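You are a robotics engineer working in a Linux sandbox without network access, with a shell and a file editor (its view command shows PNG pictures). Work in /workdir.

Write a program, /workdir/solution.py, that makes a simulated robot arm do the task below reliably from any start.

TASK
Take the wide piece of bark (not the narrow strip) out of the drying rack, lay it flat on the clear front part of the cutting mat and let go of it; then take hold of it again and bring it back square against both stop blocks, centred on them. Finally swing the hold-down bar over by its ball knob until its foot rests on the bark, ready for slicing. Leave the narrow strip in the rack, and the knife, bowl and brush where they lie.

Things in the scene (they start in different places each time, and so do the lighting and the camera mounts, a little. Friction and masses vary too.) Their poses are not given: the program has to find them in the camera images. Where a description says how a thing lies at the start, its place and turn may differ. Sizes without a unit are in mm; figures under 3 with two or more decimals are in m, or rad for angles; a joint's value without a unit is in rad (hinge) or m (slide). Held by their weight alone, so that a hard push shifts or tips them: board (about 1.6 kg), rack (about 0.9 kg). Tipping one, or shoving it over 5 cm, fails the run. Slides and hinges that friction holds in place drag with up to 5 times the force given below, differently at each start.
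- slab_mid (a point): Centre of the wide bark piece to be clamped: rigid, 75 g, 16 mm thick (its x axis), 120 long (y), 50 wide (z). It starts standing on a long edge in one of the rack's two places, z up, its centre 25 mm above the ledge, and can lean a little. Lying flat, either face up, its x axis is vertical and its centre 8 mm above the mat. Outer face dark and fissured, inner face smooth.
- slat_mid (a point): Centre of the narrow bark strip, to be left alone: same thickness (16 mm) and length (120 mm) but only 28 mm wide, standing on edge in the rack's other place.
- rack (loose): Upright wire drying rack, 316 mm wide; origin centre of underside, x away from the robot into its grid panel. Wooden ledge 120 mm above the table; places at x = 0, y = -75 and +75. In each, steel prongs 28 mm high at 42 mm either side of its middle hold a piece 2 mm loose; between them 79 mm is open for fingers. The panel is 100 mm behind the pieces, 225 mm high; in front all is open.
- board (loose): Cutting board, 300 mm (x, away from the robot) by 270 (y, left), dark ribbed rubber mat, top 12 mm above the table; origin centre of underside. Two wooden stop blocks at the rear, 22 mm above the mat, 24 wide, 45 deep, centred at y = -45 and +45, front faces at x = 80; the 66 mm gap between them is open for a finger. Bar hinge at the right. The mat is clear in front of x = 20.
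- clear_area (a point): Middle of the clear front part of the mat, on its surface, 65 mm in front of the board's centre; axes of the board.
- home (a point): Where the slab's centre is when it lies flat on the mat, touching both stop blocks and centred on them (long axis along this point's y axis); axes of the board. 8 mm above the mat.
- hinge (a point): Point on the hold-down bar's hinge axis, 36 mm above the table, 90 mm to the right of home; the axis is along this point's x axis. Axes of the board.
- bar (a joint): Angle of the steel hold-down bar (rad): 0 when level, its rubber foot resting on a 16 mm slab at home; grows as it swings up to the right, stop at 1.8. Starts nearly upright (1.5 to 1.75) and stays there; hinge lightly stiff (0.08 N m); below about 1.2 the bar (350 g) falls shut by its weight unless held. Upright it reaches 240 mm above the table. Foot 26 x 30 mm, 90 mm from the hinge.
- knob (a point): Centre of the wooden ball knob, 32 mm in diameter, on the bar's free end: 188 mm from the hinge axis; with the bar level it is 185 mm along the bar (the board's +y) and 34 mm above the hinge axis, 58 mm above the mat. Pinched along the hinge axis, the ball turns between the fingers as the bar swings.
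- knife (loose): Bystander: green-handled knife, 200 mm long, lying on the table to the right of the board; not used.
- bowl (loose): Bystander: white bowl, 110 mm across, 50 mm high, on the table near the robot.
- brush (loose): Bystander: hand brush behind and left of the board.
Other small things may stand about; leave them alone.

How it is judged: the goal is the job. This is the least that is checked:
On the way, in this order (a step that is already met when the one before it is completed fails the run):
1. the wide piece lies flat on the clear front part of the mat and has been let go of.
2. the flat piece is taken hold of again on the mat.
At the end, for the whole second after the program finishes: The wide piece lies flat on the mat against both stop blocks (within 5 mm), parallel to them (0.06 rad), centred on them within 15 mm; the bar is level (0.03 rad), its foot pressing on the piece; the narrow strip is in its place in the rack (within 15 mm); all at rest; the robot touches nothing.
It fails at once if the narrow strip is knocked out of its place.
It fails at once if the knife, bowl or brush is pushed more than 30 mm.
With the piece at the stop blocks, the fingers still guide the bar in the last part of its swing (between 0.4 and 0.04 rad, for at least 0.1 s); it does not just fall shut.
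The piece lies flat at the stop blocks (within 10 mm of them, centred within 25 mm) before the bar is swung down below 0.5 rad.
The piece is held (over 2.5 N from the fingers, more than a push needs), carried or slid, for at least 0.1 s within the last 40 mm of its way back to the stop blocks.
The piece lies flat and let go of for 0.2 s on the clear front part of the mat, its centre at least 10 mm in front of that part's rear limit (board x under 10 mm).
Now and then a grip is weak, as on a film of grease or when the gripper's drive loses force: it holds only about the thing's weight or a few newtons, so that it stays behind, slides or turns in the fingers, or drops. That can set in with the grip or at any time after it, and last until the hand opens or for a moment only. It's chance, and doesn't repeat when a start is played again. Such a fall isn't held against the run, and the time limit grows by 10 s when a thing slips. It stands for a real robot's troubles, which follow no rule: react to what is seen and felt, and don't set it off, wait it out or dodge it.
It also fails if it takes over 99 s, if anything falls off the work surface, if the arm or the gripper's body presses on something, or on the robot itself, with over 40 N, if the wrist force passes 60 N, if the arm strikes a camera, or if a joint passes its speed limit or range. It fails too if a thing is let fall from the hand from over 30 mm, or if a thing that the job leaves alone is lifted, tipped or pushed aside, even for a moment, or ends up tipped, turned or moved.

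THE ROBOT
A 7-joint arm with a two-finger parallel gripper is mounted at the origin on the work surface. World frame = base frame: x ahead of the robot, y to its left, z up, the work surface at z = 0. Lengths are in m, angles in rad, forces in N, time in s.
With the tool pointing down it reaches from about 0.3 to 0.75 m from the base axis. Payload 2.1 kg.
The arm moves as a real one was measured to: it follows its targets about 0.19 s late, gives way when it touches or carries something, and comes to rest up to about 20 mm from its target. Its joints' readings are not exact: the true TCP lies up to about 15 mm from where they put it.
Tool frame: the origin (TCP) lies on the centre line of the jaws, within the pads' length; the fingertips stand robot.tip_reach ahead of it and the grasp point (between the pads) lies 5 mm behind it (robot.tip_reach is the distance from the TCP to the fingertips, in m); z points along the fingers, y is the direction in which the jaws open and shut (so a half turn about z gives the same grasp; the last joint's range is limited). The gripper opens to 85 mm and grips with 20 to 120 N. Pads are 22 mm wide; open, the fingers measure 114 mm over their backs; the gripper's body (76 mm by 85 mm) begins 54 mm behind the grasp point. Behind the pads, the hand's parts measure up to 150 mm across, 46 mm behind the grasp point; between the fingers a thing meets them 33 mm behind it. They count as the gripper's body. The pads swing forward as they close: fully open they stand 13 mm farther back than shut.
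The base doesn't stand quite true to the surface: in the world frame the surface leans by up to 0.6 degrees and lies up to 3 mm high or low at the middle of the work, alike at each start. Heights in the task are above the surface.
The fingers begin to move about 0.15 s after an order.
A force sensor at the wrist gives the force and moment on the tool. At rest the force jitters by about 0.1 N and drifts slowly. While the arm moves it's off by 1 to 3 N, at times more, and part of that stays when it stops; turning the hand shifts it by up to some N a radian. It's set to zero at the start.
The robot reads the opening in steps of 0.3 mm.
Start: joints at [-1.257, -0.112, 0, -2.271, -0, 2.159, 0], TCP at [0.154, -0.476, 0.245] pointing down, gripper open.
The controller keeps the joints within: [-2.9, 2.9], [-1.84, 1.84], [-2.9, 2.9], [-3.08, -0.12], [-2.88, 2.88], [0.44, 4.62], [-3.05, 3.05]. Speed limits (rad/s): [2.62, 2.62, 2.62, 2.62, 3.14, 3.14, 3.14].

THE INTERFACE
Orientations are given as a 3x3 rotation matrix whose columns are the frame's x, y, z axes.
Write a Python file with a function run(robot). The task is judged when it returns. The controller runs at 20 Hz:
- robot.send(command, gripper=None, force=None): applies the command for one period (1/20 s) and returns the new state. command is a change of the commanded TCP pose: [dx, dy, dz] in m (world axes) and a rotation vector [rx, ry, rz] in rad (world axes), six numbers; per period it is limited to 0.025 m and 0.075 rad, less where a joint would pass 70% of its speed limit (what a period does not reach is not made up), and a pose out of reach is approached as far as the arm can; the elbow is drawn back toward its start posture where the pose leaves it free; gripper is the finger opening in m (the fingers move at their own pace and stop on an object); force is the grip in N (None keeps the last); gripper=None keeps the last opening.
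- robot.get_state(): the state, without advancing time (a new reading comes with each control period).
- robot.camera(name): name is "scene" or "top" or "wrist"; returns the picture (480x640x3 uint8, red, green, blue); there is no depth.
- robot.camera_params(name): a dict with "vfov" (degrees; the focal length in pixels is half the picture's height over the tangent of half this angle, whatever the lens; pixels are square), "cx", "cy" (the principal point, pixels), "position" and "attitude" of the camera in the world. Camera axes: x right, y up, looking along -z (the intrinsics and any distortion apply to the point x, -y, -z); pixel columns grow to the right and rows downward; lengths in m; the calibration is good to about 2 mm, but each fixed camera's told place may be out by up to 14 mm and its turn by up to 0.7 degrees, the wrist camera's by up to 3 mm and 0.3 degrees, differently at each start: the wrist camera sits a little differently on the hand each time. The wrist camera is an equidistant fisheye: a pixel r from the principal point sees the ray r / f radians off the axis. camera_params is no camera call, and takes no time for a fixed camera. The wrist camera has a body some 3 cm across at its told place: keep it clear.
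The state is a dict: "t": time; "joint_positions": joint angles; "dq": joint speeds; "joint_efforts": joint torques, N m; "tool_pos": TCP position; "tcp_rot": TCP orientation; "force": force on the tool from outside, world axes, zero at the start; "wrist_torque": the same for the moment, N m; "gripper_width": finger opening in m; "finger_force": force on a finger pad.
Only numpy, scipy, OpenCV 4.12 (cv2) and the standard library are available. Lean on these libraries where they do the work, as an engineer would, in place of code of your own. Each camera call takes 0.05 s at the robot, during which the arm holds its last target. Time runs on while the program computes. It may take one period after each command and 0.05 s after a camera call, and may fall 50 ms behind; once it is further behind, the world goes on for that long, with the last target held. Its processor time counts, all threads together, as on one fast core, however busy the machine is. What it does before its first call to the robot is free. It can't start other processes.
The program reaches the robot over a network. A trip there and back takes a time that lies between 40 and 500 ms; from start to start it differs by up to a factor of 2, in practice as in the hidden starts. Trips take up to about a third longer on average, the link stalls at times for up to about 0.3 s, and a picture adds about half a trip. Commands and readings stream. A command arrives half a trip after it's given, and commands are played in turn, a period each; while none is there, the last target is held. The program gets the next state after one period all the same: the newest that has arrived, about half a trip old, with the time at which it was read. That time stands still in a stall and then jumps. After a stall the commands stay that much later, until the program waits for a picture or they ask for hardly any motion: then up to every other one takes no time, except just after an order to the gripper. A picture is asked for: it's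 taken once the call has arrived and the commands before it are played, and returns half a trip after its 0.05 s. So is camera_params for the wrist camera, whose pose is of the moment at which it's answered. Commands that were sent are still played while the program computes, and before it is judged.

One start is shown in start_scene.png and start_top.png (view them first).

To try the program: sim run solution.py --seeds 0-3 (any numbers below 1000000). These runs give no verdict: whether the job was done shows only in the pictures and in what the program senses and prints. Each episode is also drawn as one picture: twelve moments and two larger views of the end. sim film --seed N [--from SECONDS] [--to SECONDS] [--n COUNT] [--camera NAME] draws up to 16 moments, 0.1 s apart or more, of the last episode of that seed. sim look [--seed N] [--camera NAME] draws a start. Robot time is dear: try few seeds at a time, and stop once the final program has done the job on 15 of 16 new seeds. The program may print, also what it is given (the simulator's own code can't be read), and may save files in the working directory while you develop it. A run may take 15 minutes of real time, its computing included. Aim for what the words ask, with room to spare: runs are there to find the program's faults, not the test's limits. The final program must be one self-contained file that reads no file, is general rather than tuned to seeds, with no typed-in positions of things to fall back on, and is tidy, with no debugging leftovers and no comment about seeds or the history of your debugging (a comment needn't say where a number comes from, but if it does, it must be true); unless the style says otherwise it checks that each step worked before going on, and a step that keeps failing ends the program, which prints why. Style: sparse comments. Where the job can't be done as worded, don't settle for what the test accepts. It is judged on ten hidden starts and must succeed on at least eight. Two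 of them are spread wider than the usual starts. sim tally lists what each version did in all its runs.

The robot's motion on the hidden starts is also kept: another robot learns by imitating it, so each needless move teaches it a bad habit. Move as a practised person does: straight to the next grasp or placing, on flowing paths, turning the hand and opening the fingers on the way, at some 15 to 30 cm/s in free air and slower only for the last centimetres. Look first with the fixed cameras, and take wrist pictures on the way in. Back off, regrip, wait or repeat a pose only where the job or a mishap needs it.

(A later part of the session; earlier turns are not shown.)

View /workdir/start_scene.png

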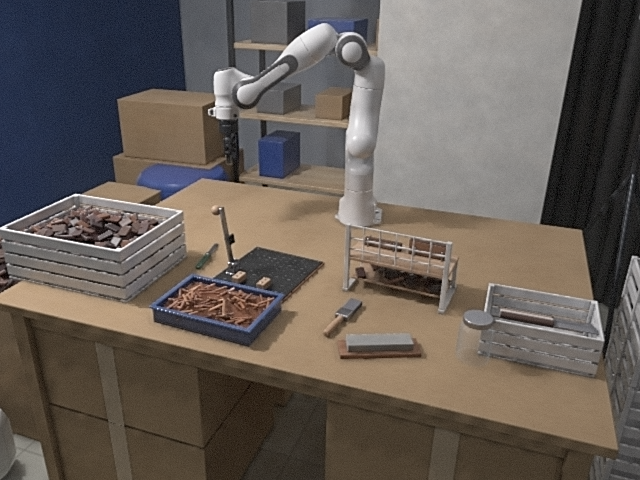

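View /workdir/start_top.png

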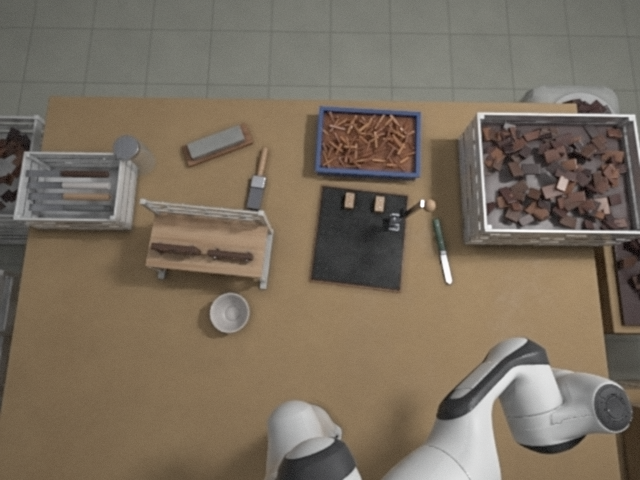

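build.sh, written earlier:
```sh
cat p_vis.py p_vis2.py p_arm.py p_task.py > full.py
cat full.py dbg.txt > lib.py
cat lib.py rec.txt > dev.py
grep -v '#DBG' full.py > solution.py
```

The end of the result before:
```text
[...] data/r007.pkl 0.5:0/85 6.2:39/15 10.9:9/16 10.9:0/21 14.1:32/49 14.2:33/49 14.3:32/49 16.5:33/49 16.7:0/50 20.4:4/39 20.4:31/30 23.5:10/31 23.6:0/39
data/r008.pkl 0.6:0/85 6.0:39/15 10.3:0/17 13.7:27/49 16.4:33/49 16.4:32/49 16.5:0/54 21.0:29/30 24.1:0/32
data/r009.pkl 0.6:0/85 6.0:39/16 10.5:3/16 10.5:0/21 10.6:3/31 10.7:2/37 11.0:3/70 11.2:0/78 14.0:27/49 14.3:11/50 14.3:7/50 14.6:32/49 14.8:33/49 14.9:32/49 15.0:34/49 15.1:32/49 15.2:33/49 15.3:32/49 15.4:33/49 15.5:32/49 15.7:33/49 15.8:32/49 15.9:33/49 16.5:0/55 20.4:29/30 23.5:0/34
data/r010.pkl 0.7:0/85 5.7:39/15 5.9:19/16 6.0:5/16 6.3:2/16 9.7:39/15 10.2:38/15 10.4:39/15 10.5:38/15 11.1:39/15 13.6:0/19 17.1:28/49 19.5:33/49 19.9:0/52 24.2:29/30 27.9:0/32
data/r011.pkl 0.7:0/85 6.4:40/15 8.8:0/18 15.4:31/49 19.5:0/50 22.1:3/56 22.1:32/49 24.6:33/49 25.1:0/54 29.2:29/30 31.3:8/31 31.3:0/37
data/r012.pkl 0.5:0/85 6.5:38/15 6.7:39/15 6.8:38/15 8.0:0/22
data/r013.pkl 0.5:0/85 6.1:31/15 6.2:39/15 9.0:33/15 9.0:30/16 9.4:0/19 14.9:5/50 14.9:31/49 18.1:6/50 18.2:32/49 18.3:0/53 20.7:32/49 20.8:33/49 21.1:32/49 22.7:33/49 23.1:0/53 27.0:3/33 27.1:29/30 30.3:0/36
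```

```bash
cd /workdir && sh build.sh; cat p_vis.py p_vis2.py
```

```bash
cd /workdir && cat p_arm.py
```

```bash
cd /workdir && cat p_task.py; cat inj.txt; cat build.sh; sim tally
```

```text
"""Lay the wide bark piece on the cutting mat, seat it at the stops and clamp it."""
from collections import deque, namedtuple
from itertools import product

import cv2
import numpy as np
from scipy.interpolate import CubicHermiteSpline
from scipy.ndimage import gaussian_filter1d
from scipy.optimize import least_squares
from scipy.spatial.transform import Rotation

cv2.setNumThreads(1)

DT = 0.05
UP = np.array([0.0, 0.0, 1.0])

# Half sizes of the wide piece in a frame with z up and y along it.
STANDING = np.array([0.008, 0.060, 0.025])
FLAT = np.array([0.025, 0.060, 0.008])

# Rack frame.
LEDGE_Z = 0.120
PLACE_Y = 0.075
RACK_SOLIDS = [([-0.05, -0.158, 0.0], [0.11, 0.158, LEDGE_Z]), ([0.093, -0.158, 0.0], [0.11, 0.158, 0.225])]

# Board frame.
MAT_Z = 0.012
MAT_HALF = np.array([0.145, 0.131, 0.0])
BLOCK_HALF = np.array([0.0225, 0.012, 0.011])
BLOCKS = np.array([[0.1025, 0.045, 0.023], [0.1025, -0.045, 0.023]])
BOARD = [(MAT_Z * UP, MAT_HALF, -1)] + [(centre, BLOCK_HALF, 1) for centre in BLOCKS]
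CLEAR = np.array([-0.065, 0.0, 0.020])
HOME = np.array([0.055, 0.0, 0.020])
HINGE = np.array([0.055, -0.090, 0.036])
KNOB_ARM = np.array([0.0, 0.185, 0.034])
KNOB_RADIUS = 0.016
BAR_OPEN = 1.63
BOARD_SOLIDS = [(c - BLOCK_HALF, c + BLOCK_HALF) for c in BLOCKS] + [([0.035, -0.18, 0.0], [0.075, -0.072, 0.24])]

Piece = namedtuple("Piece", "frame half support")


class Failure(Exception):
    """The job cannot go on."""


class Slip(Exception):
    """The fingers missed or lost what they should hold."""


def turn(x=0.0, y=0.0, z=0.0):
    return Rotation.from_rotvec([x, y, z]).as_matrix()


def rotvec(new, old):
    return Rotation.from_matrix(new @ old.T).as_rotvec()


def norm(v):
    return np.linalg.norm(v, axis=-1)


class Frame:
    def __init__(self, pos, rot):
        self.pos, self.rot = np.array(pos, float), rot
        self.yaw = np.arctan2(rot[1, 0], rot[0, 0])

    def __call__(self, points):
        return self.pos + np.asarray(points) @ self.rot.T

    def local(self, points):
        return (points - self.pos) @ self.rot

    def shifted(self, offset):
        return Frame(self(offset), self.rot)

    def moved(self, way):
        """This frame after a shift and a rotation vector, both in world axes."""
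        return Frame(self.pos + way[:3], turn(*way[3:]) @ self.rot)

    def way_to(self, other):
        return np.r_[other.pos - self.pos, rotvec(other.rot, self.rot)]


def box_corners(centre, half):
    return np.unique(centre + half * np.array(list(product((-1, 1), repeat=3))), axis=0)


def knob_at(angle):
    return HINGE + Rotation.from_rotvec(np.multiply.outer(angle, [1, 0, 0])).apply(KNOB_ARM)


# ---------------------------------------------------------------- vision

class View:
    """A picture and its camera; the wrist camera, a fisheye, comes with its own frame."""

    def __init__(self, image, params, frame=None):
        self.image = image * np.float32(200 / np.percentile(image[::8, ::8, 0], 85))
        self.fisheye = frame is not None
        self.frame = frame or Frame(params["position"], np.array(params["attitude"]))
        self.focal = image.shape[0] / 2 / np.tan(np.radians(params["vfov"]) / 2)
        self.centre = np.array([params["cx"], params["cy"]])
        self.free = np.ones(image.shape[:2], np.uint8)

    def project(self, points):
        c = self.frame.local(points) * [1, -1, -1]
        r = norm(c[..., :2]) + 1e-9
        scale = np.arctan2(r, c[..., 2]) / r if self.fisheye else 1 / c[..., 2]
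        return self.centre + self.focal * c[..., :2] * scale[..., None]

    def sample(self, uv):
        return cv2.remap(self.image, uv.astype(np.float32), None, cv2.INTER_LINEAR,
                         borderMode=cv2.BORDER_REPLICATE)

    def sees(self, uv):
        return cv2.remap(self.free, uv.astype(np.float32), None, cv2.INTER_NEAREST) > 0

    def hide(self, frame, centre, half):
        """Leave a box out of the search."""
        corners = self.project(frame(box_corners(centre, half)))
        cv2.fillConvexPoly(self.free, cv2.convexHull(np.int32(corners)), 0)

    def mask_hand(self, tool, width):
        side = np.array([[0.02, 0.2, 0.014], [-0.011, 0.05, 0.014], [-0.011, width / 2 - 0.002, 0.014],
                         [0.0, min(width / 2 - 0.002, 0.017), -0.036]])
        edge = self.project(tool(np.vstack([side, side[::-1] * [1, -1, 1]])))
        below = edge[[-1, 0]] + [0, self.free.shape[0]]
        cv2.fillPoly(self.free, [np.int32(np.vstack([edge, below]))], 0)


def brownness(rgb):
    return (rgb[..., 0] - rgb[..., 2]) / 200


def redness(rgb):
    """Hue: bark is redder than the table, the ledge and the mat, in shade as in light."""
    hue = (rgb[..., 1] - rgb[..., 2] + 3) / (np.maximum(rgb[..., 0] - rgb[..., 2], 0) + 4)
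    return 2 * np.clip(0.65 - hue, 0, 0.35)


def grid(half_a, half_b, cell):
    axes = [np.arange(-round(h / cell), round(h / cell) + 1) * cell for h in (half_a, half_b)]
    return np.stack(np.meshgrid(*axes, [0.0], indexing="ij"), -1)[:, :, 0]


def box(points, centre, half, cell):
    """Share of each grid cell that a rectangle covers."""
    inside = np.asarray(half)[:2] - np.abs(points - centre)[..., :2]
    return np.clip(inside / cell + 0.5, 0, 1).prod(-1)


def contrast(inner, outer):
    return inner / inner.sum() - outer / outer.sum()


def match(view, plane, reach, size, cell, yaws, feature, pattern):
    """Slide and turn a pattern over the picture mapped onto a plane; return the best score and frame."""
    points = grid(*np.add(reach, size), cell)
    uv = view.project(plane(points))
    image = np.float32(feature(view.sample(uv)) * view.sees(uv))
    patch = grid(*size, cell)
    found = []
    for yaw in yaws:
        template = np.float32(pattern(patch @ turn(z=yaw), cell))
        _, score, _, (col, row) = cv2.minMaxLoc(cv2.matchTemplate(image, template, cv2.TM_CCORR))
        found.append((score, Frame(plane(points[row, col] - patch[0, 0]), plane.rot @ turn(z=yaw))))
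    return max(found, key=lambda f: f[0])


def outline(view, frame, centre, half):
    """Points on a box's silhouette, and the directions of their edges, in the box's frame."""
    corners = box_corners(centre, half)
    rays = corners - frame.local(view.frame.pos)
    hull = cv2.convexHull(np.float32(rays[:, :2] / -rays[:, 2:]), returnPoints=False).ravel()
    points, along = [], []
    for a, b in zip(corners[hull], corners[np.roll(hull, -1)]):
        count = min(int(norm(view.project(frame(b)) - view.project(frame(a))) / 4), 20)
        points += list(np.linspace(a, b, count + 2)[1:-1])
        along += [(b - a) / norm(b - a)] * count
    return np.array(points), np.array(along)


def fit_boxes(view, frame, boxes, passes, height=0.02, tilt=1e-4, stretch=1e-4):
    """Fit boxes (centre, half size, sign of the feature inside) to the picture's edges.

    Each pass names a feature and how many pixels to search. `height`, `tilt` and `stretch` (of the
    x size) say how far these may differ from the guess.
    Returns the frame and the share of the visible outline that an edge supports.
    """
    def moved(x):
        return Frame(frame.pos + x[:3], frame.rot @ turn(*x[3:6]))

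    def misfit(x):
        return ((view.project(moved(x)(points * [1 + x[6], 1, 1])) - edge) * normal).sum(1)

    def residual(x):
        off = misfit(x) / (span / 4)
        return np.r_[np.sign(off) * np.sqrt(np.log1p(off ** 2)), x / [0.05, 0.05, height, tilt, tilt, 0.3, stretch]]

    x = np.zeros(7)
    for feature, span in passes:
        now = moved(x)
        parts = [outline(view, now, centre, half) for centre, half, _ in boxes]
        points = np.vstack([p for p, _ in parts])
        along = np.vstack([t * b[2] for (_, t), b in zip(parts, boxes)])
        stretched = points * [1 + x[6], 1, 1]
        uv = view.project(now(stretched))
        tangent = view.project(now(stretched + 0.001 * along)) - uv
        tangent /= norm(tangent)[:, None]
        normal = tangent[:, ::-1] * [-1, 1]
        steps = np.arange(-span - 3, span + 3.1, 0.5)
        lines = uv[:, None] + steps[:, None] * normal[:, None]
        profile = feature(sum(view.sample(lines + k * tangent[:, None]) for k in (-2, 0, 2)) / 3)
        drop = -gaussian_filter1d(profile, 2.5, order=1) * view.sees(lines)
        best = np.argmax(drop * np.exp(-0.5 * (steps / span) ** 2), axis=1)
        visible = view.sees(lines[:, len(steps) // 2 + np.array([-6, 6])]).all(1)
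        good = visible & (drop.max(1) > 0.006)
        if good.sum() < 15:
            return now, 0.0
        points, normal, edge = points[good], normal[good], lines[np.arange(len(uv)), best][good]
        x = least_squares(residual, x, x_scale="jac", max_nfev=6).x
    support = np.sum(np.abs(misfit(x)) < 2) / visible.sum()
    return moved(x), support * (abs(x[6]) < 3 * stretch)


def board_pattern(p, cell):
    mat = box(p, 0, MAT_HALF, cell)
    blocks = sum(box(p, centre, BLOCK_HALF, cell) for centre in BLOCKS)
    return contrast(box(p, 0, MAT_HALF + 0.02, cell) - mat + 4 * blocks, mat - blocks)


def find_board(top):
    def feature(rgb):
        return np.clip(brownness(rgb), 0, 0.25)

    _, guess = match(top, Frame([0.55, 0.0, MAT_Z], np.eye(3)), (0.25, 0.5), (0.19, 0.19), 0.006,
                     np.arange(-0.7, 0.71, 0.07), feature, board_pattern)
    board, support = fit_boxes(top, guess.shifted(-MAT_Z * UP), BOARD, [(brownness, 4), (brownness, 2)], height=1e-4)
    if support < 0.5:
        raise Failure("the board is not to be seen")
    return board


def find_rack(top):
    def feature(rgb):
        red = rgb[..., 0] + 10
        dark = np.clip((1 - red / cv2.morphologyEx(red, cv2.MORPH_CLOSE, np.ones((9, 9)))) / 0.4, 0, 1)
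        return (2 * dark - 1) * (rgb[..., 0] > 1.15 * rgb[..., 2])

    def pattern(p, cell):
        pieces = sum(box(p, [0, y, 0], STANDING, cell) for y in (-PLACE_Y, PLACE_Y))
        return contrast(pieces, box(p, [0.008, 0, 0], (0.05, 0.145), cell) - box(p, 0, (0.018, 0.145), cell))

    score, rack = match(top, Frame([0.52, 0.15, 0.15], np.eye(3)), (0.27, 0.45), (0.155, 0.155), 0.005,
                        np.arange(-1, 1.01, 0.05), feature, pattern)
    if score < 0.8:
        raise Failure("the rack is not to be seen")
    return rack.shifted(-0.15 * UP)


def wide_place(scene, rack):
    """The rack's y at which the scene camera sees the taller piece."""
    def feature(rgb):
        wire = np.ones((5, 5))
        grey = cv2.morphologyEx(rgb[..., 1], cv2.MORPH_OPEN, wire)
        rgb = cv2.GaussianBlur(rgb, None, 1)
        red = cv2.morphologyEx(rgb @ [1, -2, 1] / (rgb[..., 0] + 10), cv2.MORPH_CLOSE, wire)
        return np.clip(1 - grey / np.percentile(grey, 70), 0, 0.4) + 4 * np.clip(red - np.median(red), 0, 0.1)

    def score(y):
        def pattern(p, cell):
            pieces = box(p, [0, y, 0], (0.027, 0.061), cell) + box(p, [-0.011, -y, 0], (0.016, 0.061), cell)
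            return contrast(pieces, 1 - pieces)

        face = Frame(rack([0, 0, LEDGE_Z + STANDING[2]]), rack.rot @ turn(y=-np.pi / 2))
        return match(scene, face, (0.05, 0.07), (0.042, 0.15), 0.003, [0], feature, pattern)[0]

    log('side',score(-PLACE_Y),score(PLACE_Y)) #DBG
    return max((-PLACE_Y, PLACE_Y), key=score)


def find_piece(view, guess, half, reach, yaws, edges=redness, height=0.02):
    """The wide piece, standing or flat according to `half`, within `reach` of a guess at its centre."""
    def feature(rgb):
        red = redness(rgb)
        red = np.clip((red - np.percentile(red, 30)) / 0.2, 0, 1)
        return red * np.clip((180 - rgb[..., 1]) / 50, 0, 1) * np.clip(12 * brownness(rgb), 0, 1)

    def pattern(p, cell):
        piece = box(p, 0, half, cell)
        around = box(p, 0, half + 0.01, cell) + box(p, 0, half + [0, 0.012, 0], cell) * 2 - 3 * piece
        return contrast(piece, around)

    _, rough = match(view, guess.shifted(half * UP), (reach, reach), (0.076, 0.076), 0.004, yaws, feature, pattern)
    passes = [(redness, 16), (edges, 8), (edges, 4)]
    frame, support = fit_boxes(view, rough.shifted(-half * UP), [(0, half, 1)], passes, height, stretch=0.002 / half[0])
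    log('piece',half[0],edges.__name__,guess.pos[2],frame.pos,frame.yaw,support,_); show(view,frame,[(0,half)]) #DBG
    return Piece(frame, half, support)


def find_knob(view, board, low, high):
    """The bar's angle and the knob's centre, from the ball's outline along its arc; None if not seen."""
    angles, shifts = np.array(list(product(np.arange(low, high, 0.004), np.linspace(-0.006, 0.006, 17)))).T
    centres = board(knob_at(angles) + np.outer(shifts, [1, 0, 0]))
    radius = view.focal * np.arcsin(KNOB_RADIUS / norm(centres - view.frame.pos))
    around = np.linspace(0, 2 * np.pi, 40, endpoint=False)
    cos, sin = np.cos(around)[:, None], np.sin(around)[:, None]
    uv = np.float32(view.project(centres)[:, None] + radius[:, None, None] * np.hstack([cos, sin]))
    smooth = cv2.GaussianBlur(view.image, None, 0.8)
    du, dv = (cv2.remap(cv2.Sobel(smooth, -1, *d) / 8, uv, None, cv2.INTER_LINEAR) for d in ((1, 0), (0, 1)))
    across, along = norm(du * cos + dv * sin), norm(dv * cos - du * sin)
    scores = ((across - along) / (across + along + 4) * view.sees(uv)).mean(1)
    k = np.argmax(scores)
    log('knob',angles[k],shifts[k],centres[k],scores[k],scores[norm(centres-centres[k])>.008].max()); show(view,Frame(centres[k],np.eye(3)),[(0,np.array([.016,.016,0]))]) #DBG
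    return (angles[k], centres[k]) if scores[k] > 0.25 else None
```

```text


# ---------------------------------------------------------------- motion

# Link length, offset and twist (modified Denavit-Hartenberg), and the TCP's distance from the last joint.
LINKS = [(0, 0.333, 0), (0, 0, -1), (0, 0.316, 1), (0.0825, 0, 1), (-0.0825, 0.384, -1), (0, 0, 1), (0.088, 0, 1)]
TOOL_LENGTH = 0.2664
FLANGE_BACK = 0.16
# How the arm follows its targets, fitted to recorded moves. Stiffness, damping and inertia each have
# a part at the joints, and a linear and an angular part at the flange.
STIFFNESS = ([40, 30, 50, 25, 35, 25, 10], 245, 12.5)
DAMPING = ([4, 6, 5, 5, 3, 2, 1], 15, 1.9)
INERTIA = ([0.32, 0.67, 0.05, 0.11, 0.07, 0.07, 0.05], 2.6, 0)
FRICTION = np.array([0.79, 0.97, 0.64, 0.65, 0.73, 0.58, 0.48])
LOAD = np.array([0.25, 1.09, -0.2, -0.91, 0.0, 0.0, 0.0])
ELBOW_RETURN = 0.7


def kinematics(joints):
    """The TCP's frame and Jacobian."""
    pos, rot, origins, axes = np.zeros(3), np.eye(3), [], []
    for (length, offset, twist), angle in zip(LINKS, joints):
        pos = pos + length * rot[:, 0]
        rot = rot @ turn(x=twist * np.pi / 2) @ turn(z=angle)
        pos = pos + offset * rot[:, 2]
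        origins.append(pos)
        axes.append(rot[:, 2])
    pos = pos + TOOL_LENGTH * rot[:, 2]
    return Frame(pos, rot), np.hstack([np.cross(axes, pos - origins), axes]).T


def hand(yaw, roll=0.0):
    """Pointing down with the jaws along the turned x axis; roll leans the hand toward -y."""
    return turn(z=yaw) @ turn(x=roll) @ np.array([[0, -1, 0], [-1, 0, 0], [0, 0, -1.0]])


def usable_yaws(frame):
    """Of a grasp's two half turns, those the last joint allows, the nearer to the usual first."""
    bearing = np.arctan2(frame.pos[1], frame.pos[0])
    yaws = sorted(frame.yaw + np.pi * np.arange(-2, 3), key=abs)
    return [yaw for yaw in yaws if -0.6 < bearing + np.pi / 2 - yaw < 2.9]


def in_reach(tool):
    """Whether the wrist stays short of the arm's full stretch."""
    axis = tool.rot[:, 2]
    last = tool.pos - TOOL_LENGTH * axis - LINKS[0][1] * UP
    outward = last - axis * (last @ axis)
    return norm(last - LINKS[-1][0] * outward / norm(outward)) < 0.69


def clearance(tool, width, frame, solids):
    """Least gap between boxes and the hand, taken as spheres, over its last 6 cm of approach."""
    spheres = np.array([[0, s * y, z, r] for s in (-1, 1) for y, z, r in
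                        [(width / 2 + 0.005, 0.0, 0.011), (width / 2 + 0.012, -0.025, 0.015), (0.055, -0.055, 0.02)]]
                       + [[0, 0, -0.10, 0.045], [0, 0, -0.16, 0.045], [-0.067, 0.005, -0.129, 0.02]])
    centres = frame.local(tool(spheres[:, :3] - np.multiply.outer([0, 0.03, 0.06], UP)[:, None]))
    return min((norm(centres - np.clip(centres, low, high)) - spheres[:, 3]).min() for low, high in solids)


def rounded(points, blend):
    """Evenly spaced points along a polyline whose corners are rounded."""
    path = [points[0]]
    u = np.linspace(0, 1, 60)[:, None]
    for a, b, c in zip(points, points[1:], points[2:]):
        enter, leave = (b + (p - b) * min(0.5, blend / (norm(p - b) + 1e-9)) for p in (a, c))
        path += list((1 - u) ** 2 * enter + 2 * u * (1 - u) * b + u ** 2 * leave)
    path = np.array(path + [points[-1]])
    s = np.r_[0, np.cumsum(norm(np.diff(path, axis=0)) + 1e-9)]
    return interpolate(np.linspace(0, s[-1], int(s[-1] / 0.004) + 4), s, path)


def timed(path, speed, first, last, accel=0.65):
    """Time at which each of a path's evenly spaced points is passed."""
    ds = norm(np.diff(path, axis=0)).mean() + 1e-9
    bend = norm(np.diff(path, 2, axis=0)) / ds ** 2
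    limit = np.r_[first, np.minimum(speed, np.sqrt(accel / (bend + 1e-9))), last]
    s = ds * np.arange(len(path))
    v = np.sqrt((limit ** 2 + 2 * accel * np.abs(s[:, None] - s)).min(1))
    return np.r_[0, np.cumsum(2 * ds / (v[1:] + v[:-1]))]


def interpolate(x, known, points):
    return np.transpose([np.interp(x, known, p) for p in points.T])


def ease(u):
    u = np.clip(u, 0, 1)
    return u * u * (3 - 2 * u)


class Arm:
    """Streams poses to the robot, making up for joint friction and for the offset that remains."""

    def __init__(self, robot, trip):
        self.robot, self.trip = robot, trip
        self.lag = round(trip / DT + 2.4)
        self.lens = robot.camera_params("wrist")
        self.forces = deque(maxlen=6)
        self.read(robot.get_state())
        tool = self.tool
        self.mount = Frame(tool.local(self.lens["position"]), tool.rot.T @ self.lens["attitude"])
        self.pos, self.rot, self.speed = tool.pos, tool.rot, 0.0
        self.smooth = self.sent = tool
        self.expected = deque([tool] * (self.lag + 8), self.lag + 8)
        self.heading, self.rates = np.zeros(7), np.zeros(7)
        self.offset = np.zeros(6)
        self.fresh = self.free = True
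        self.order = {}
        self.held = None

    def read(self, state):
        self.state, self.width = state, state["gripper_width"]
        self.tool, self.jacobian = kinematics(state["joint_positions"])
        self.velocity = self.jacobian @ state["dq"]
        self.forces.append(state["force"])
        self.force = np.median(list(self.forces)[-3:], axis=0)
        self.steady_force = np.median(self.forces, axis=0)

    def lead(self, velocity):
        """How far the target must run ahead of the hand for it to move at this velocity."""
        jacobian, inverse = self.jacobian, np.linalg.pinv(self.jacobian, 0.01)
        elbow = -ELBOW_RETURN * self.state["joint_positions"][2] * np.eye(7)[2]
        rates = elbow + inverse @ (velocity - jacobian @ elbow)
        accelerations, self.rates = (rates - self.rates) / DT, rates
        self.heading = np.clip(self.heading + rates * DT / 0.002, -1, 1)
        flange = jacobian.copy()
        flange[:3] += np.cross(jacobian[3:].T, -FLANGE_BACK * self.tool.rot[:, 2]).T
        stiffness, damping, inertia = (np.diag(joints) + flange.T * np.repeat(parts, 3) @ flange
                                       for joints, *parts in (STIFFNESS, DAMPING, INERTIA))
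        torques = inertia @ accelerations + damping @ rates + 0.9 * FRICTION * self.heading - LOAD
        return jacobian @ np.linalg.solve(stiffness, torques)

    def step(self, pos, rot):
        self.pos, self.rot, self.speed = pos, rot, norm(pos - self.pos) / DT
        change = 0.4 * self.smooth.way_to(Frame(pos, rot))
        self.smooth = self.smooth.moved(change)
        self.expected.append(self.smooth.moved(-self.offset))
        command = self.sent.way_to(self.expected[-1].moved(self.lead(change / DT)))
        shift, twist = command[:3], command[3:]
        shift *= min(1, 0.024 / (norm(shift) + 1e-12))
        twist *= min(1, 0.07 / (norm(twist) + 1e-12))
        state = self.robot.send(command, **self.order)
        self.order = {}
        self.sent = self.sent.moved(command)
        self.fresh = state["t"] > self.state["t"]
        if self.fresh:
            self.read(state)
            self.track_offset()
        trace(self) #DBG
        if self.held and abs(self.width - self.held) > 0.005:
            raise Slip

    def hold(self):
        self.step(self.pos, self.rot)

    def track_offset(self):
        """Compare the hand with where it is expected, allowing for an uncertain delay."""
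        errors = np.array([past.way_to(self.tool) for past in list(self.expected)[:10]]) - self.offset
        error = errors[np.argmin(norm(errors * np.repeat([1, 0.15], 3)))]
        gain = 0.13 / (1 + (norm(self.velocity[:3]) / 0.12) ** 2 + (norm(self.velocity[3:]) / 0.3) ** 2)
        self.offset += self.free * gain * error * np.repeat([1, 0.6], 3)

    def rebase(self):
        """Take the place where contact has stopped the hand as the intended one."""
        self.offset[:3] += self.tool.pos - self.smooth.pos
        self.smooth = Frame(self.tool.pos, self.smooth.rot)
        self.pos, self.speed = self.tool.pos, 0.0

    def move(self, *points, rot=None, turning=(0, 1), speed=0.28, last=0.0, blend=0.06):
        """Flow through the points, turning the hand during the given share of the time."""
        self.free = True
        path = rounded([self.pos, *points], blend)
        times = timed(path, speed, self.speed, last)
        start = self.rot
        twist = np.zeros(3) if rot is None else rotvec(rot, start)
        steps = int(np.ceil(max(times[-1], norm(twist) / 0.7 / (turning[1] - turning[0])) / DT))
        for u in np.arange(1, steps + 1) / steps:
            share = ease((u - turning[0]) / (turning[1] - turning[0]))
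            self.step(interpolate(u * times[-1], times, path), turn(*share * twist) @ start)

    def arrive(self, tolerance):
        """Let the hand catch up, to within a tolerance along each of its axes."""
        for _ in range(self.lag + 16):
            if (np.abs(self.tool.local(self.pos)) < tolerance).all():
                return
            self.hold()

    def give(self, zero, axes):
        """Give way along the axes to a force that differs from `zero`."""
        load = np.asarray(axes) @ (self.force - zero)
        self.offset[:3] -= self.fresh * 1e-4 * (load - np.clip(load, -1, 1)) @ axes

    def press(self, direction, gap, beyond, creep, load=2.5, giving=None):
        """Advance, slowing over `gap`, until something resists; false if nothing does by `beyond`."""
        start, zero, fastest, stale = self.pos, self.steady_force, max(self.speed, creep), 0
        while (self.tool.pos - start) @ direction < gap + beyond:
            ahead, pace = (self.pos - start) @ direction, norm(self.velocity[:3])
            if pace > 0.06:
                zero = self.steady_force
            if (zero - self.force) @ direction > load + 20 * pace or ahead > gap + beyond + 0.03:
                self.free = False
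                self.offset[:3] += direction * self.speed * DT * self.lag
                self.rebase()
                return True
            if giving:
                self.give(*giving)
            stale = 0 if self.fresh else stale + 1
            speed = np.clip(7 * (gap - ahead), creep, fastest) * (stale < 3)
            self.step(self.pos + direction * speed * DT, self.rot)
        return False

    def fingers(self, width, force=None):
        self.order = {"gripper": width, "force": force}
        self.held = None

    def grip(self, size, force):
        """Close the fingers on a thing of this size, letting the hand centre itself on it."""
        zero, opening = self.steady_force, self.width
        self.fingers(0.0, force)
        for _ in range(self.lag + 20):
            before = self.width
            self.free = self.free and self.width > size + 0.015
            if not self.free:
                self.give(zero, [self.rot[:, 1]])
            self.hold()
            if self.fresh and before - self.width < 0.001 and self.width < opening - 0.003 and (
                    self.state["finger_force"] > force / 2 or self.width < size - 0.004):
                break
        log('grip',self.width,self.state['finger_force'],self.force-zero,self.tool.local(self.pos)) #DBG
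        self.rebase()
        if abs(self.width - size) > 0.004 or not self.firm():
            raise Slip
        self.held = self.width

    def firm(self):
        return self.state["finger_force"] > 8

    def release(self, width, clear=None):
        clear = clear or min(self.width + 0.006, width - 0.002)
        self.fingers(width)
        for _ in range(self.lag + 20):
            if self.width > clear:
                return
            self.hold()

    def look(self):
        """A wrist picture, taken as the hand slows down, with the camera's pose at that moment."""
        for _ in range(self.lag + 10):
            self.hold()
            if self.fresh and norm(self.velocity * np.repeat([1, 0.25], 3)) < 0.1 and norm(self.tool.pos - self.pos) < 0.025:
                break
        before = self.state
        image = self.robot.camera("wrist")
        self.read(self.robot.get_state())
        self.expected.extend([self.expected[-1]] * self.lag)
        tool = self.tool
        taken = self.state["t"] - DT - self.trip / 2
        if taken > before["t"]:
            times, joints, rates = ([s[key] for s in (before, self.state)] for key in ("t", "joint_positions", "dq"))
            tool, _ = kinematics(CubicHermiteSpline(times, joints, rates)(taken))
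        log('look',before['t'],self.state['t'],tool.pos-self.tool.pos) #DBG
        view = View(image, self.lens, Frame(tool(self.mount.pos), tool.rot @ self.mount.rot))
        view.mask_hand(tool, self.width)
        return view
```

```text


# ---------------------------------------------------------------- task

SAFE_Z = 0.28  # TCP height at which a carried piece clears the rack's panel
ANY_YAW = np.arange(-np.pi / 2, np.pi / 2, 0.13)


def opening(piece):
    return 0.076 if piece.half is FLAT else 0.056


class Job:
    def __init__(self, robot):
        top = View(robot.camera("top"), robot.camera_params("top"))
        asked = robot.get_state()["t"]
        scene = View(robot.camera("scene"), robot.camera_params("scene"))
        self.arm = Arm(robot, trip=np.clip((robot.get_state()["t"] - asked - DT) / 1.5, 0.04, 0.5))
        self.tip_reach = robot.tip_reach
        self.board = find_board(top)
        self.rack = find_rack(top)
        self.place = wide_place(scene, self.rack)
        log('board',self.board.pos,self.board.yaw,'rack',self.rack.pos,self.rack.yaw,self.place,'trip',self.arm.trip) #DBG

    # Looking.

    def look_in_rack(self):
        """Go to the wide piece; should it seem too low to be the wide one, compare it with the other."""
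        arm, seen = self.arm, {}
        arm.fingers(0.06)
        for place in (self.place, -self.place):
            guess = self.rack.shifted([0, place, LEDGE_Z + STANDING[2]])
            rot = hand(usable_yaws(guess)[0])
            above = guess.pos + 0.115 * UP + 0.035 * rot[:, 0]
            middle = (arm.pos + above) / 2
            if not seen:
                middle = np.r_[middle[:2] * max(1, 0.47 / norm(middle[:2])), SAFE_Z + 0.03]
            arm.move(middle, above, rot=rot, blend=0.4)
            piece = find_piece(arm.look(), guess, STANDING, 0.048, [-0.08, 0, 0.08])
            if piece.support > 0.7:
                seen[place] = piece
                if piece.frame.pos[2] > guess.pos[2] - 0.014:
                    break
        if not seen:
            raise Failure("the wrist camera finds no piece in the rack")
        self.place = max(seen, key=lambda y: seen[y].frame.pos[2])
        rack = seen[self.place].frame.shifted([0, -self.place, -LEDGE_Z - STANDING[2]])
        # The top camera misplaces the board much as it misplaced the rack.
        self.board = Frame(self.board.pos + (rack.pos - self.rack.pos) * [1, 1, 0], self.board.rot)
        self.rack = rack
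        return seen[self.place]

    def measure_board(self, view):
        board, support = fit_boxes(view, self.board, BOARD, product([brownness], (40, 20, 8, 3)), tilt=0.03)
        log('board',board.pos,Rotation.from_matrix(board.rot).as_rotvec(),support); show(view,board,[b[:2] for b in BOARD]) #DBG
        return board if support > 0.5 else None

    def look_on_mat(self, spot):
        """Rise a little over a spot on the board, and measure the board and the piece from close by."""
        arm = self.arm
        above = self.board([spot[0], spot[1], 0.095])
        arm.move(np.r_[arm.pos[:2], max(arm.pos[2], 0.075)], above, rot=hand(self.board.yaw), turning=(0.1, 1))
        view = arm.look()
        board = self.measure_board(view)
        if board is None:
            return self.search()
        level = turn(z=board.yaw)
        self.board = Frame(board(HOME / 2) - level @ HOME / 2, level)
        piece = find_piece(view, board.shifted(spot), FLAT, 0.04, ANY_YAW, brownness)
        log('rel',board.local(piece.frame.pos),self.board.local(piece.frame.pos)) #DBG
        if piece.support > 0.7 and abs(board.local(piece.frame.pos)[2] - HOME[2]) < 0.008:
            return piece._replace(frame=Frame(piece.frame.pos, turn(z=piece.frame.yaw)))
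        return self.search()

    def search(self):
        """Find a piece that got away, on the ledge, the mat or the table, starting below the hand."""
        arm = self.arm
        for spot in (arm.pos, self.rack([0, self.place, 0]), (self.rack.pos + self.board.pos) / 2, self.board.pos):
            above = np.r_[spot[:2], SAFE_Z]
            upright = hand(usable_yaws(Frame(above, arm.rot @ hand(0).T))[0])
            arm.move(np.r_[arm.pos[:2], SAFE_Z], above, rot=upright, turning=(0.3, 1))
            view = arm.look()
            view.hide(self.rack, [0, -self.place, LEDGE_Z + 0.014], [0.015, 0.064, 0.015])
            found = []
            for floor, half in product((MAT_Z / 2, LEDGE_Z), (FLAT, STANDING)):
                guess = Frame(np.r_[spot[:2], floor + half[2]], np.eye(3))
                piece = find_piece(view, guess, half, 0.2 - floor / 2, ANY_YAW)
                on_rack = (np.abs(self.rack.local(piece.frame.pos)[:2] - [0.03, 0]) < [0.08, 0.16]).all()
                if on_rack == (floor == LEDGE_Z) and -0.02 < piece.frame.pos[2] - guess.pos[2] < 0.035:
                    found.append(piece)
            piece = max(found, key=lambda p: p.support, default=None)
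            if piece and piece.support > 0.7:
                return piece if piece.frame.pos[2] > LEDGE_Z else self.look_closer(piece)
        raise Failure("the wide piece is lost")

    def look_closer(self, piece):
        arm = self.arm
        tool, _ = self.plan_grasp(piece)
        above = tool([0, 0, -0.075])
        arm.move(np.r_[above[:2], arm.pos[2]], above, rot=tool.rot, turning=(0, 0.5), blend=0.04)
        closer = find_piece(arm.look(), piece.frame, piece.half, 0.02, [0])
        return closer if closer.support > 0.6 else piece

    def look_at_bar(self, raised):
        """The knob as seen, and whether the piece lies square at the stops."""
        arm = self.arm
        tool = self.knob_grasp(BAR_OPEN if raised else 0)
        above = tool([0, 0, -0.075] if raised else [0.045, 0, -0.095])
        rise = above[2] + 0.01 if raised else arm.pos[2] + 0.05
        arm.move(np.r_[arm.pos[:2], rise], above, rot=tool.rot, turning=(0.4, 1), blend=0.12)
        view = arm.look()
        board = self.measure_board(view)
        if board is None:
            raise Failure("the wrist camera does not find the board")
        piece = find_piece(view, board.shifted(HOME), FLAT, 0.008, [0], brownness, height=0.001)
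        off, skew = board.local(piece.frame.pos) - HOME, piece.frame.yaw - board.yaw
        log('rel',off,skew) #DBG
        seated = piece.support > 0.4 and abs(off[0]) < 0.004 and abs(off[1]) < 0.011 and abs(skew) < 0.045
        return find_knob(view, board, *((1.1, 1.86) if raised else (-0.1, 0.3))), seated

    # The piece.

    def plan_grasp(self, piece):
        """A grasp clear of rack, blocks and bar: the tool's frame in the world, and in the piece's frame."""
        width = opening(piece)
        if piece.half is STANDING:
            height, shifts, rolls = piece.half[2] - 0.008, [0], [0]
        else:
            # The tips end 4 mm above the ground; at this width the pads stand 3.5 mm back.
            height = self.tip_reach - 0.0035 + 0.004 - piece.half[2]
            shifts, rolls = [0, 0.015, -0.015, 0.035, -0.035], [0, 0.3, -0.3, 0.6, -0.6]
        for roll, yaw, shift in product(rolls, usable_yaws(piece.frame), shifts):
            frame = Frame(piece.frame.pos, turn(z=yaw))
            grasp = Frame([0, shift, height + 0.005 * abs(roll)], hand(0, roll))
            tool = Frame(frame(grasp.pos), frame.rot @ grasp.rot)
            if min(clearance(tool, width, self.rack, RACK_SOLIDS), clearance(tool, width, self.board, BOARD_SOLIDS)) > 0:
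                return tool, grasp
        raise Failure("the piece lies where the hand does not fit")

    def take(self, piece):
        arm = self.arm
        tool, grasp = self.plan_grasp(piece)
        arm.fingers(opening(piece))
        if norm((tool.pos - arm.pos)[:2]) > 0.09 or norm(rotvec(tool.rot, arm.rot)) > 0.5:
            arm.move(np.r_[tool([0, 0, -0.06])[:2], arm.pos[2]], tool([0, 0, -0.06]), rot=tool.rot, turning=(0, 0.6))
        arm.move(tool([0, 0, -0.04]), tool.pos, rot=tool.rot, turning=(0, 0.6), speed=0.16)
        arm.arrive([0.008, 0.003, 0.005] if piece.half is STANDING else [0.005, 0.006, 0.003])
        arm.grip(2 * piece.half[0], 40 if piece.half is STANDING else 30)
        return Frame(grasp(tool.local(arm.pos) * [1, 0, 1]), grasp.rot)

    def lower_onto_mat(self, frame, grasp):
        """Carry the piece until it touches the mat, at about the given frame."""
        arm = self.arm
        touch = frame(grasp.pos)
        z = 0.1 if (np.abs(self.board.local(arm.pos)[:2]) < 0.07).all() else SAFE_Z
        arm.move(np.r_[arm.pos[:2], z], np.r_[touch[:2], z], touch + 0.035 * UP, rot=frame.rot @ grasp.rot,
                 turning=(0.25, 0.95), last=0.1, blend=0.11)
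        if not arm.press(-UP, 0.03, 0.035, 0.03):
            raise Failure("the piece does not meet the mat")
        log('touch',arm.tool.pos-touch,arm.force,arm.steady_force) #DBG
        early = arm.pos[2] - touch[2]
        if early > 0.015:
            # It has slid or turned in the fingers: let the mat set it right in a lighter grip.
            arm.order = {"gripper": 0.0, "force": 20}
            arm.press(-UP, early, 0.0, 0.02, load=10)

    def lay(self, grasp):
        """Stand the piece on the mat, leaning past its balance, and let it down on the opening finger."""
        arm, board = self.arm, self.board
        edge = board([CLEAR[0] - FLAT[0], 0, MAT_Z])
        for lean in (0.62, 0.55, 0.48):
            rot = board.rot @ turn(y=lean)
            frame = Frame(edge + rot @ (STANDING * [-1, 0, 1]), rot)
            if in_reach(Frame(frame(grasp.pos), rot @ grasp.rot)):
                break
        self.lower_onto_mat(frame, grasp)
        start, width = arm.pos, arm.width
        for u in np.linspace(0, 1, 14)[1:]:
            arm.fingers(width + u * (0.085 - width))
            arm.step(start + ease(1.3 * u - 0.3) * board.rot @ [0.012, 0, 0.005], arm.rot)
        arm.release(0.085, clear=0.07)

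    def set_down(self, grasp):
        self.lower_onto_mat(self.board.shifted(CLEAR), grasp)
        self.arm.release(0.076)

    def seat(self, grasp):
        """Carry the flat piece, just off the mat, against both stop blocks and let go."""
        arm, board = self.arm, self.board
        x, y, z = board.local(arm.pos) + 0.007 * UP
        lined_up, near = board([HOME[0] - 0.04, grasp.pos[1], z]), board([HOME[0] - 0.012, grasp.pos[1], z - 0.002])
        first = board([x + 0.003, y, z]) if x < HOME[0] - 0.05 else board([x - 0.02, y, z])
        arm.move(first, lined_up, near, rot=hand(board.yaw), turning=(0, 0.7), speed=0.17, last=0.07)
        forward, unloaded = board.rot[:, 0], arm.steady_force
        touched = arm.press(forward, 0.012, 0.012, 0.018)
        log('stops',touched,board.local(arm.tool.pos),arm.force,arm.steady_force,arm.tool.rot[:,1]@board.rot[:,1]) #DBG
        if not arm.firm():
            raise Slip
        arm.press(-UP, 0.0, 0.012, 0.025, load=3.5, giving=(unloaded - 2 * forward, [forward]))
        log('down',board.local(arm.tool.pos),arm.force,unloaded) #DBG
        arm.release(0.068)

    def bring_piece_home(self):
        """Returns the knob as seen once the piece is checked to lie at the stops."""
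        arm = self.arm
        piece, laid = self.look_in_rack(), False
        for _ in range(7):
            x, y, z = spot = self.board.local(piece.frame.pos)
            on_mat = piece.half is FLAT and abs(x) < 0.11 and abs(y) < 0.07 and z < 0.04
            laid = laid or (on_mat and (np.abs(spot - CLEAR) < 0.045).all())
            try:
                grasp = self.take(piece)
                if piece.half is STANDING:
                    self.lay(grasp)
                elif laid and on_mat and abs(grasp.pos[1]) < 0.02 and np.allclose(grasp.rot, hand(0)):
                    self.seat(grasp)
                    knob, seated = self.look_at_bar(raised=True)
                    if seated:
                        return knob
                    print("The piece is not square at the stops; taking hold again.")
                    arm.move(self.board([HOME[0], 0, SAFE_Z + 0.02]), self.board([HOME[0] - 0.03, 0, 0.2]), last=0.2)
                    piece = self.look_on_mat(HOME - [0.03, 0, 0])
                    continue
                else:
                    self.set_down(grasp)
                piece = self.look_on_mat(CLEAR)
            except Slip:
                print("The piece slipped; looking for it.")
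                lost = self.board.local(arm.tool.pos)
                arm.release(0.076)
                piece = self.look_on_mat(np.r_[lost[:2], HOME[2]]) if on_mat else self.search()
        raise Failure("the piece could not be brought to the stop blocks")

    # The bar.

    def knob_grasp(self, angle):
        """The hand at the knob: upright, unless reach or the rack asks for a lean about the hinge's axis."""
        for roll in np.array([0, 0.15, 0.3, 0.45]) * (-1 if angle > 0.8 else 1):
            rot = hand(self.board.yaw, roll)
            tool = Frame(self.board(knob_at(angle)) + 0.005 * rot[:, 2], rot)
            if in_reach(Frame(tool([0, 0, -0.075]), rot)) if angle > 0.8 else clearance(tool, 0.06, self.rack, RACK_SOLIDS) > 0.02:
                break
        return tool

    def swing(self, start, end, last):
        """Follow the knob's arc, giving way to the hinge; the mismatch at the start fades out."""
        arm, board = self.arm, self.board
        shares = np.linspace(0, 1, 60)
        angles = start + (end - start) * shares
        rot, twist = arm.rot, rotvec(self.knob_grasp(end).rot, arm.rot)
        path = board(knob_at(angles)) + 0.005 * Rotation.from_rotvec(np.outer(ease(shares), twist)).apply(rot[:, 2])
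        path += np.outer(1 - shares, arm.pos - path[0])
        times = timed(path, 0.17, 0.0, last)
        zero = arm.steady_force
        for t in np.arange(DT, times[-1] + DT, DT):
            radial = arm.tool.pos - board(HINGE)
            arm.give(zero, [board.rot[:, 0], radial / norm(radial)])
            arm.step(interpolate(t, times, path), turn(*ease(np.interp(t, times, shares)) * twist) @ rot)

    def lower_bar(self, angle, knob):
        arm = self.arm
        rot = self.knob_grasp(angle).rot
        arm.move(knob - 0.035 * rot[:, 2], knob + 0.005 * rot[:, 2], rot=rot, turning=(0, 0.6), speed=0.16)
        arm.arrive([0.004, 0.004, 0.005])
        arm.grip(2 * KNOB_RADIUS, 30)
        if angle < 0.45:
            # It fell shut: lift it, to set it down under control.
            self.swing(angle, 0.45, 0.0)
            angle = 0.45
        self.swing(angle, 0.13, 0.09)
        way = self.board.rot @ (knob_at(0) - knob_at(0.13))
        touched = arm.press(way / norm(way), norm(way), 0.025, 0.028)
        log('shut',touched,self.board.local(arm.tool.pos)-knob_at(0),arm.force,arm.steady_force,arm.offset) #DBG

    def clamp(self, found):
        arm, raised = self.arm, True
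        for _ in range(5):
            guided = False
            if found is None:
                raised = not raised
            else:
                try:
                    self.lower_bar(*found)
                    raised, guided = False, True
                except Slip:
                    print("The knob slipped; looking for it.")
                    _, y, z = self.board.local(arm.tool.pos) - HINGE
                    reached = np.arctan2(z, y) - np.arctan2(KNOB_ARM[2], KNOB_ARM[1])
                    raised, guided = reached > 1.0, reached < 0.2 and found[0] > 0.45
                arm.release(0.068)
            found, seated = self.look_at_bar(raised)
            if guided and found and abs(found[0]) < 0.06:
                if not seated:
                    raise Failure("the bar is down, but the piece is no longer square at the stops")
                return
        raise Failure("the bar could not be swung down")


def run(robot):
    try:
        job = Job(robot)
        job.clamp(job.bring_piece_home())
        print("Done: the piece lies at the stops under the bar.")
    except Failure as reason:
        print("Stopped:", reason)

_send=_Rec.send
def _s(s,c,gripper=None,force=None):
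    if gripper==0.0 and force!=20:
        s.n=getattr(s,'n',0)+1; s.k=0
    s.k=getattr(s,'k',0)+1
    for n,k in INJ:
        if getattr(s,'n',0)==n and s.k==k: gripper=.045 if n==1 else .06; print('INJECT',s.r.get_state()['tool_pos'])
    return _send(s,c,gripper,force)
_Rec.send=_s
cat p_vis.py p_vis2.py p_arm.py p_task.py > full.py
cat full.py dbg.txt > lib.py
cat lib.py rec.txt > dev.py
grep -v '#DBG' full.py > solution.py
version 1, grab.py: 12 runs, on seeds 0-11; peak wrist force 0 N, highest fall 0 mm, largest shift of a thing to be left alone 0 mm
version 2, ex.py: 1 runs, on seeds 0; peak wrist force 26 N, highest fall 0 mm, largest shift of a thing to be left alone 0 mm
version 3, dev.py: 1 runs, on seeds 0; peak wrist force 10 N, highest fall 10 mm, largest shift of a thing to be left alone 5 mm
version 4, grab.py: 28 runs, on seeds 12-39; peak wrist force 0 N, highest fall 0 mm, largest shift of a thing to be left alone 0 mm
version 5, dev.py: 1 runs, on seeds 0; peak wrist force 9 N, highest fall 0 mm, largest shift of a thing to be left alone 2 mm
version 6, dev.py: 4 runs, on seeds 0-3; peak wrist force 20 N, highest fall 2 mm, largest shift of a thing to be left alone 3 mm
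version 7, dev.py: 4 runs, on seeds 1-4; peak wrist force 11 N, highest fall 0 mm, largest shift of a thing to be left alone 0 mm
version 8, inj5.py: 1 runs, on seeds 5; peak wrist force 9 N, highest fall 171 mm, largest shift of a thing to be left alone 0 mm
version 9, inj6.py: 1 runs, on seeds 6; peak wrist force 3 N, highest fall 114 mm, largest shift of a thing to be left alone 2 mm
version 10, inj7.py: 1 runs, on seeds 7; peak wrist force 12 N, highest fall 26 mm, largest shift of a thing to be left alone 0 mm
The program as it stands hasn't run.
```

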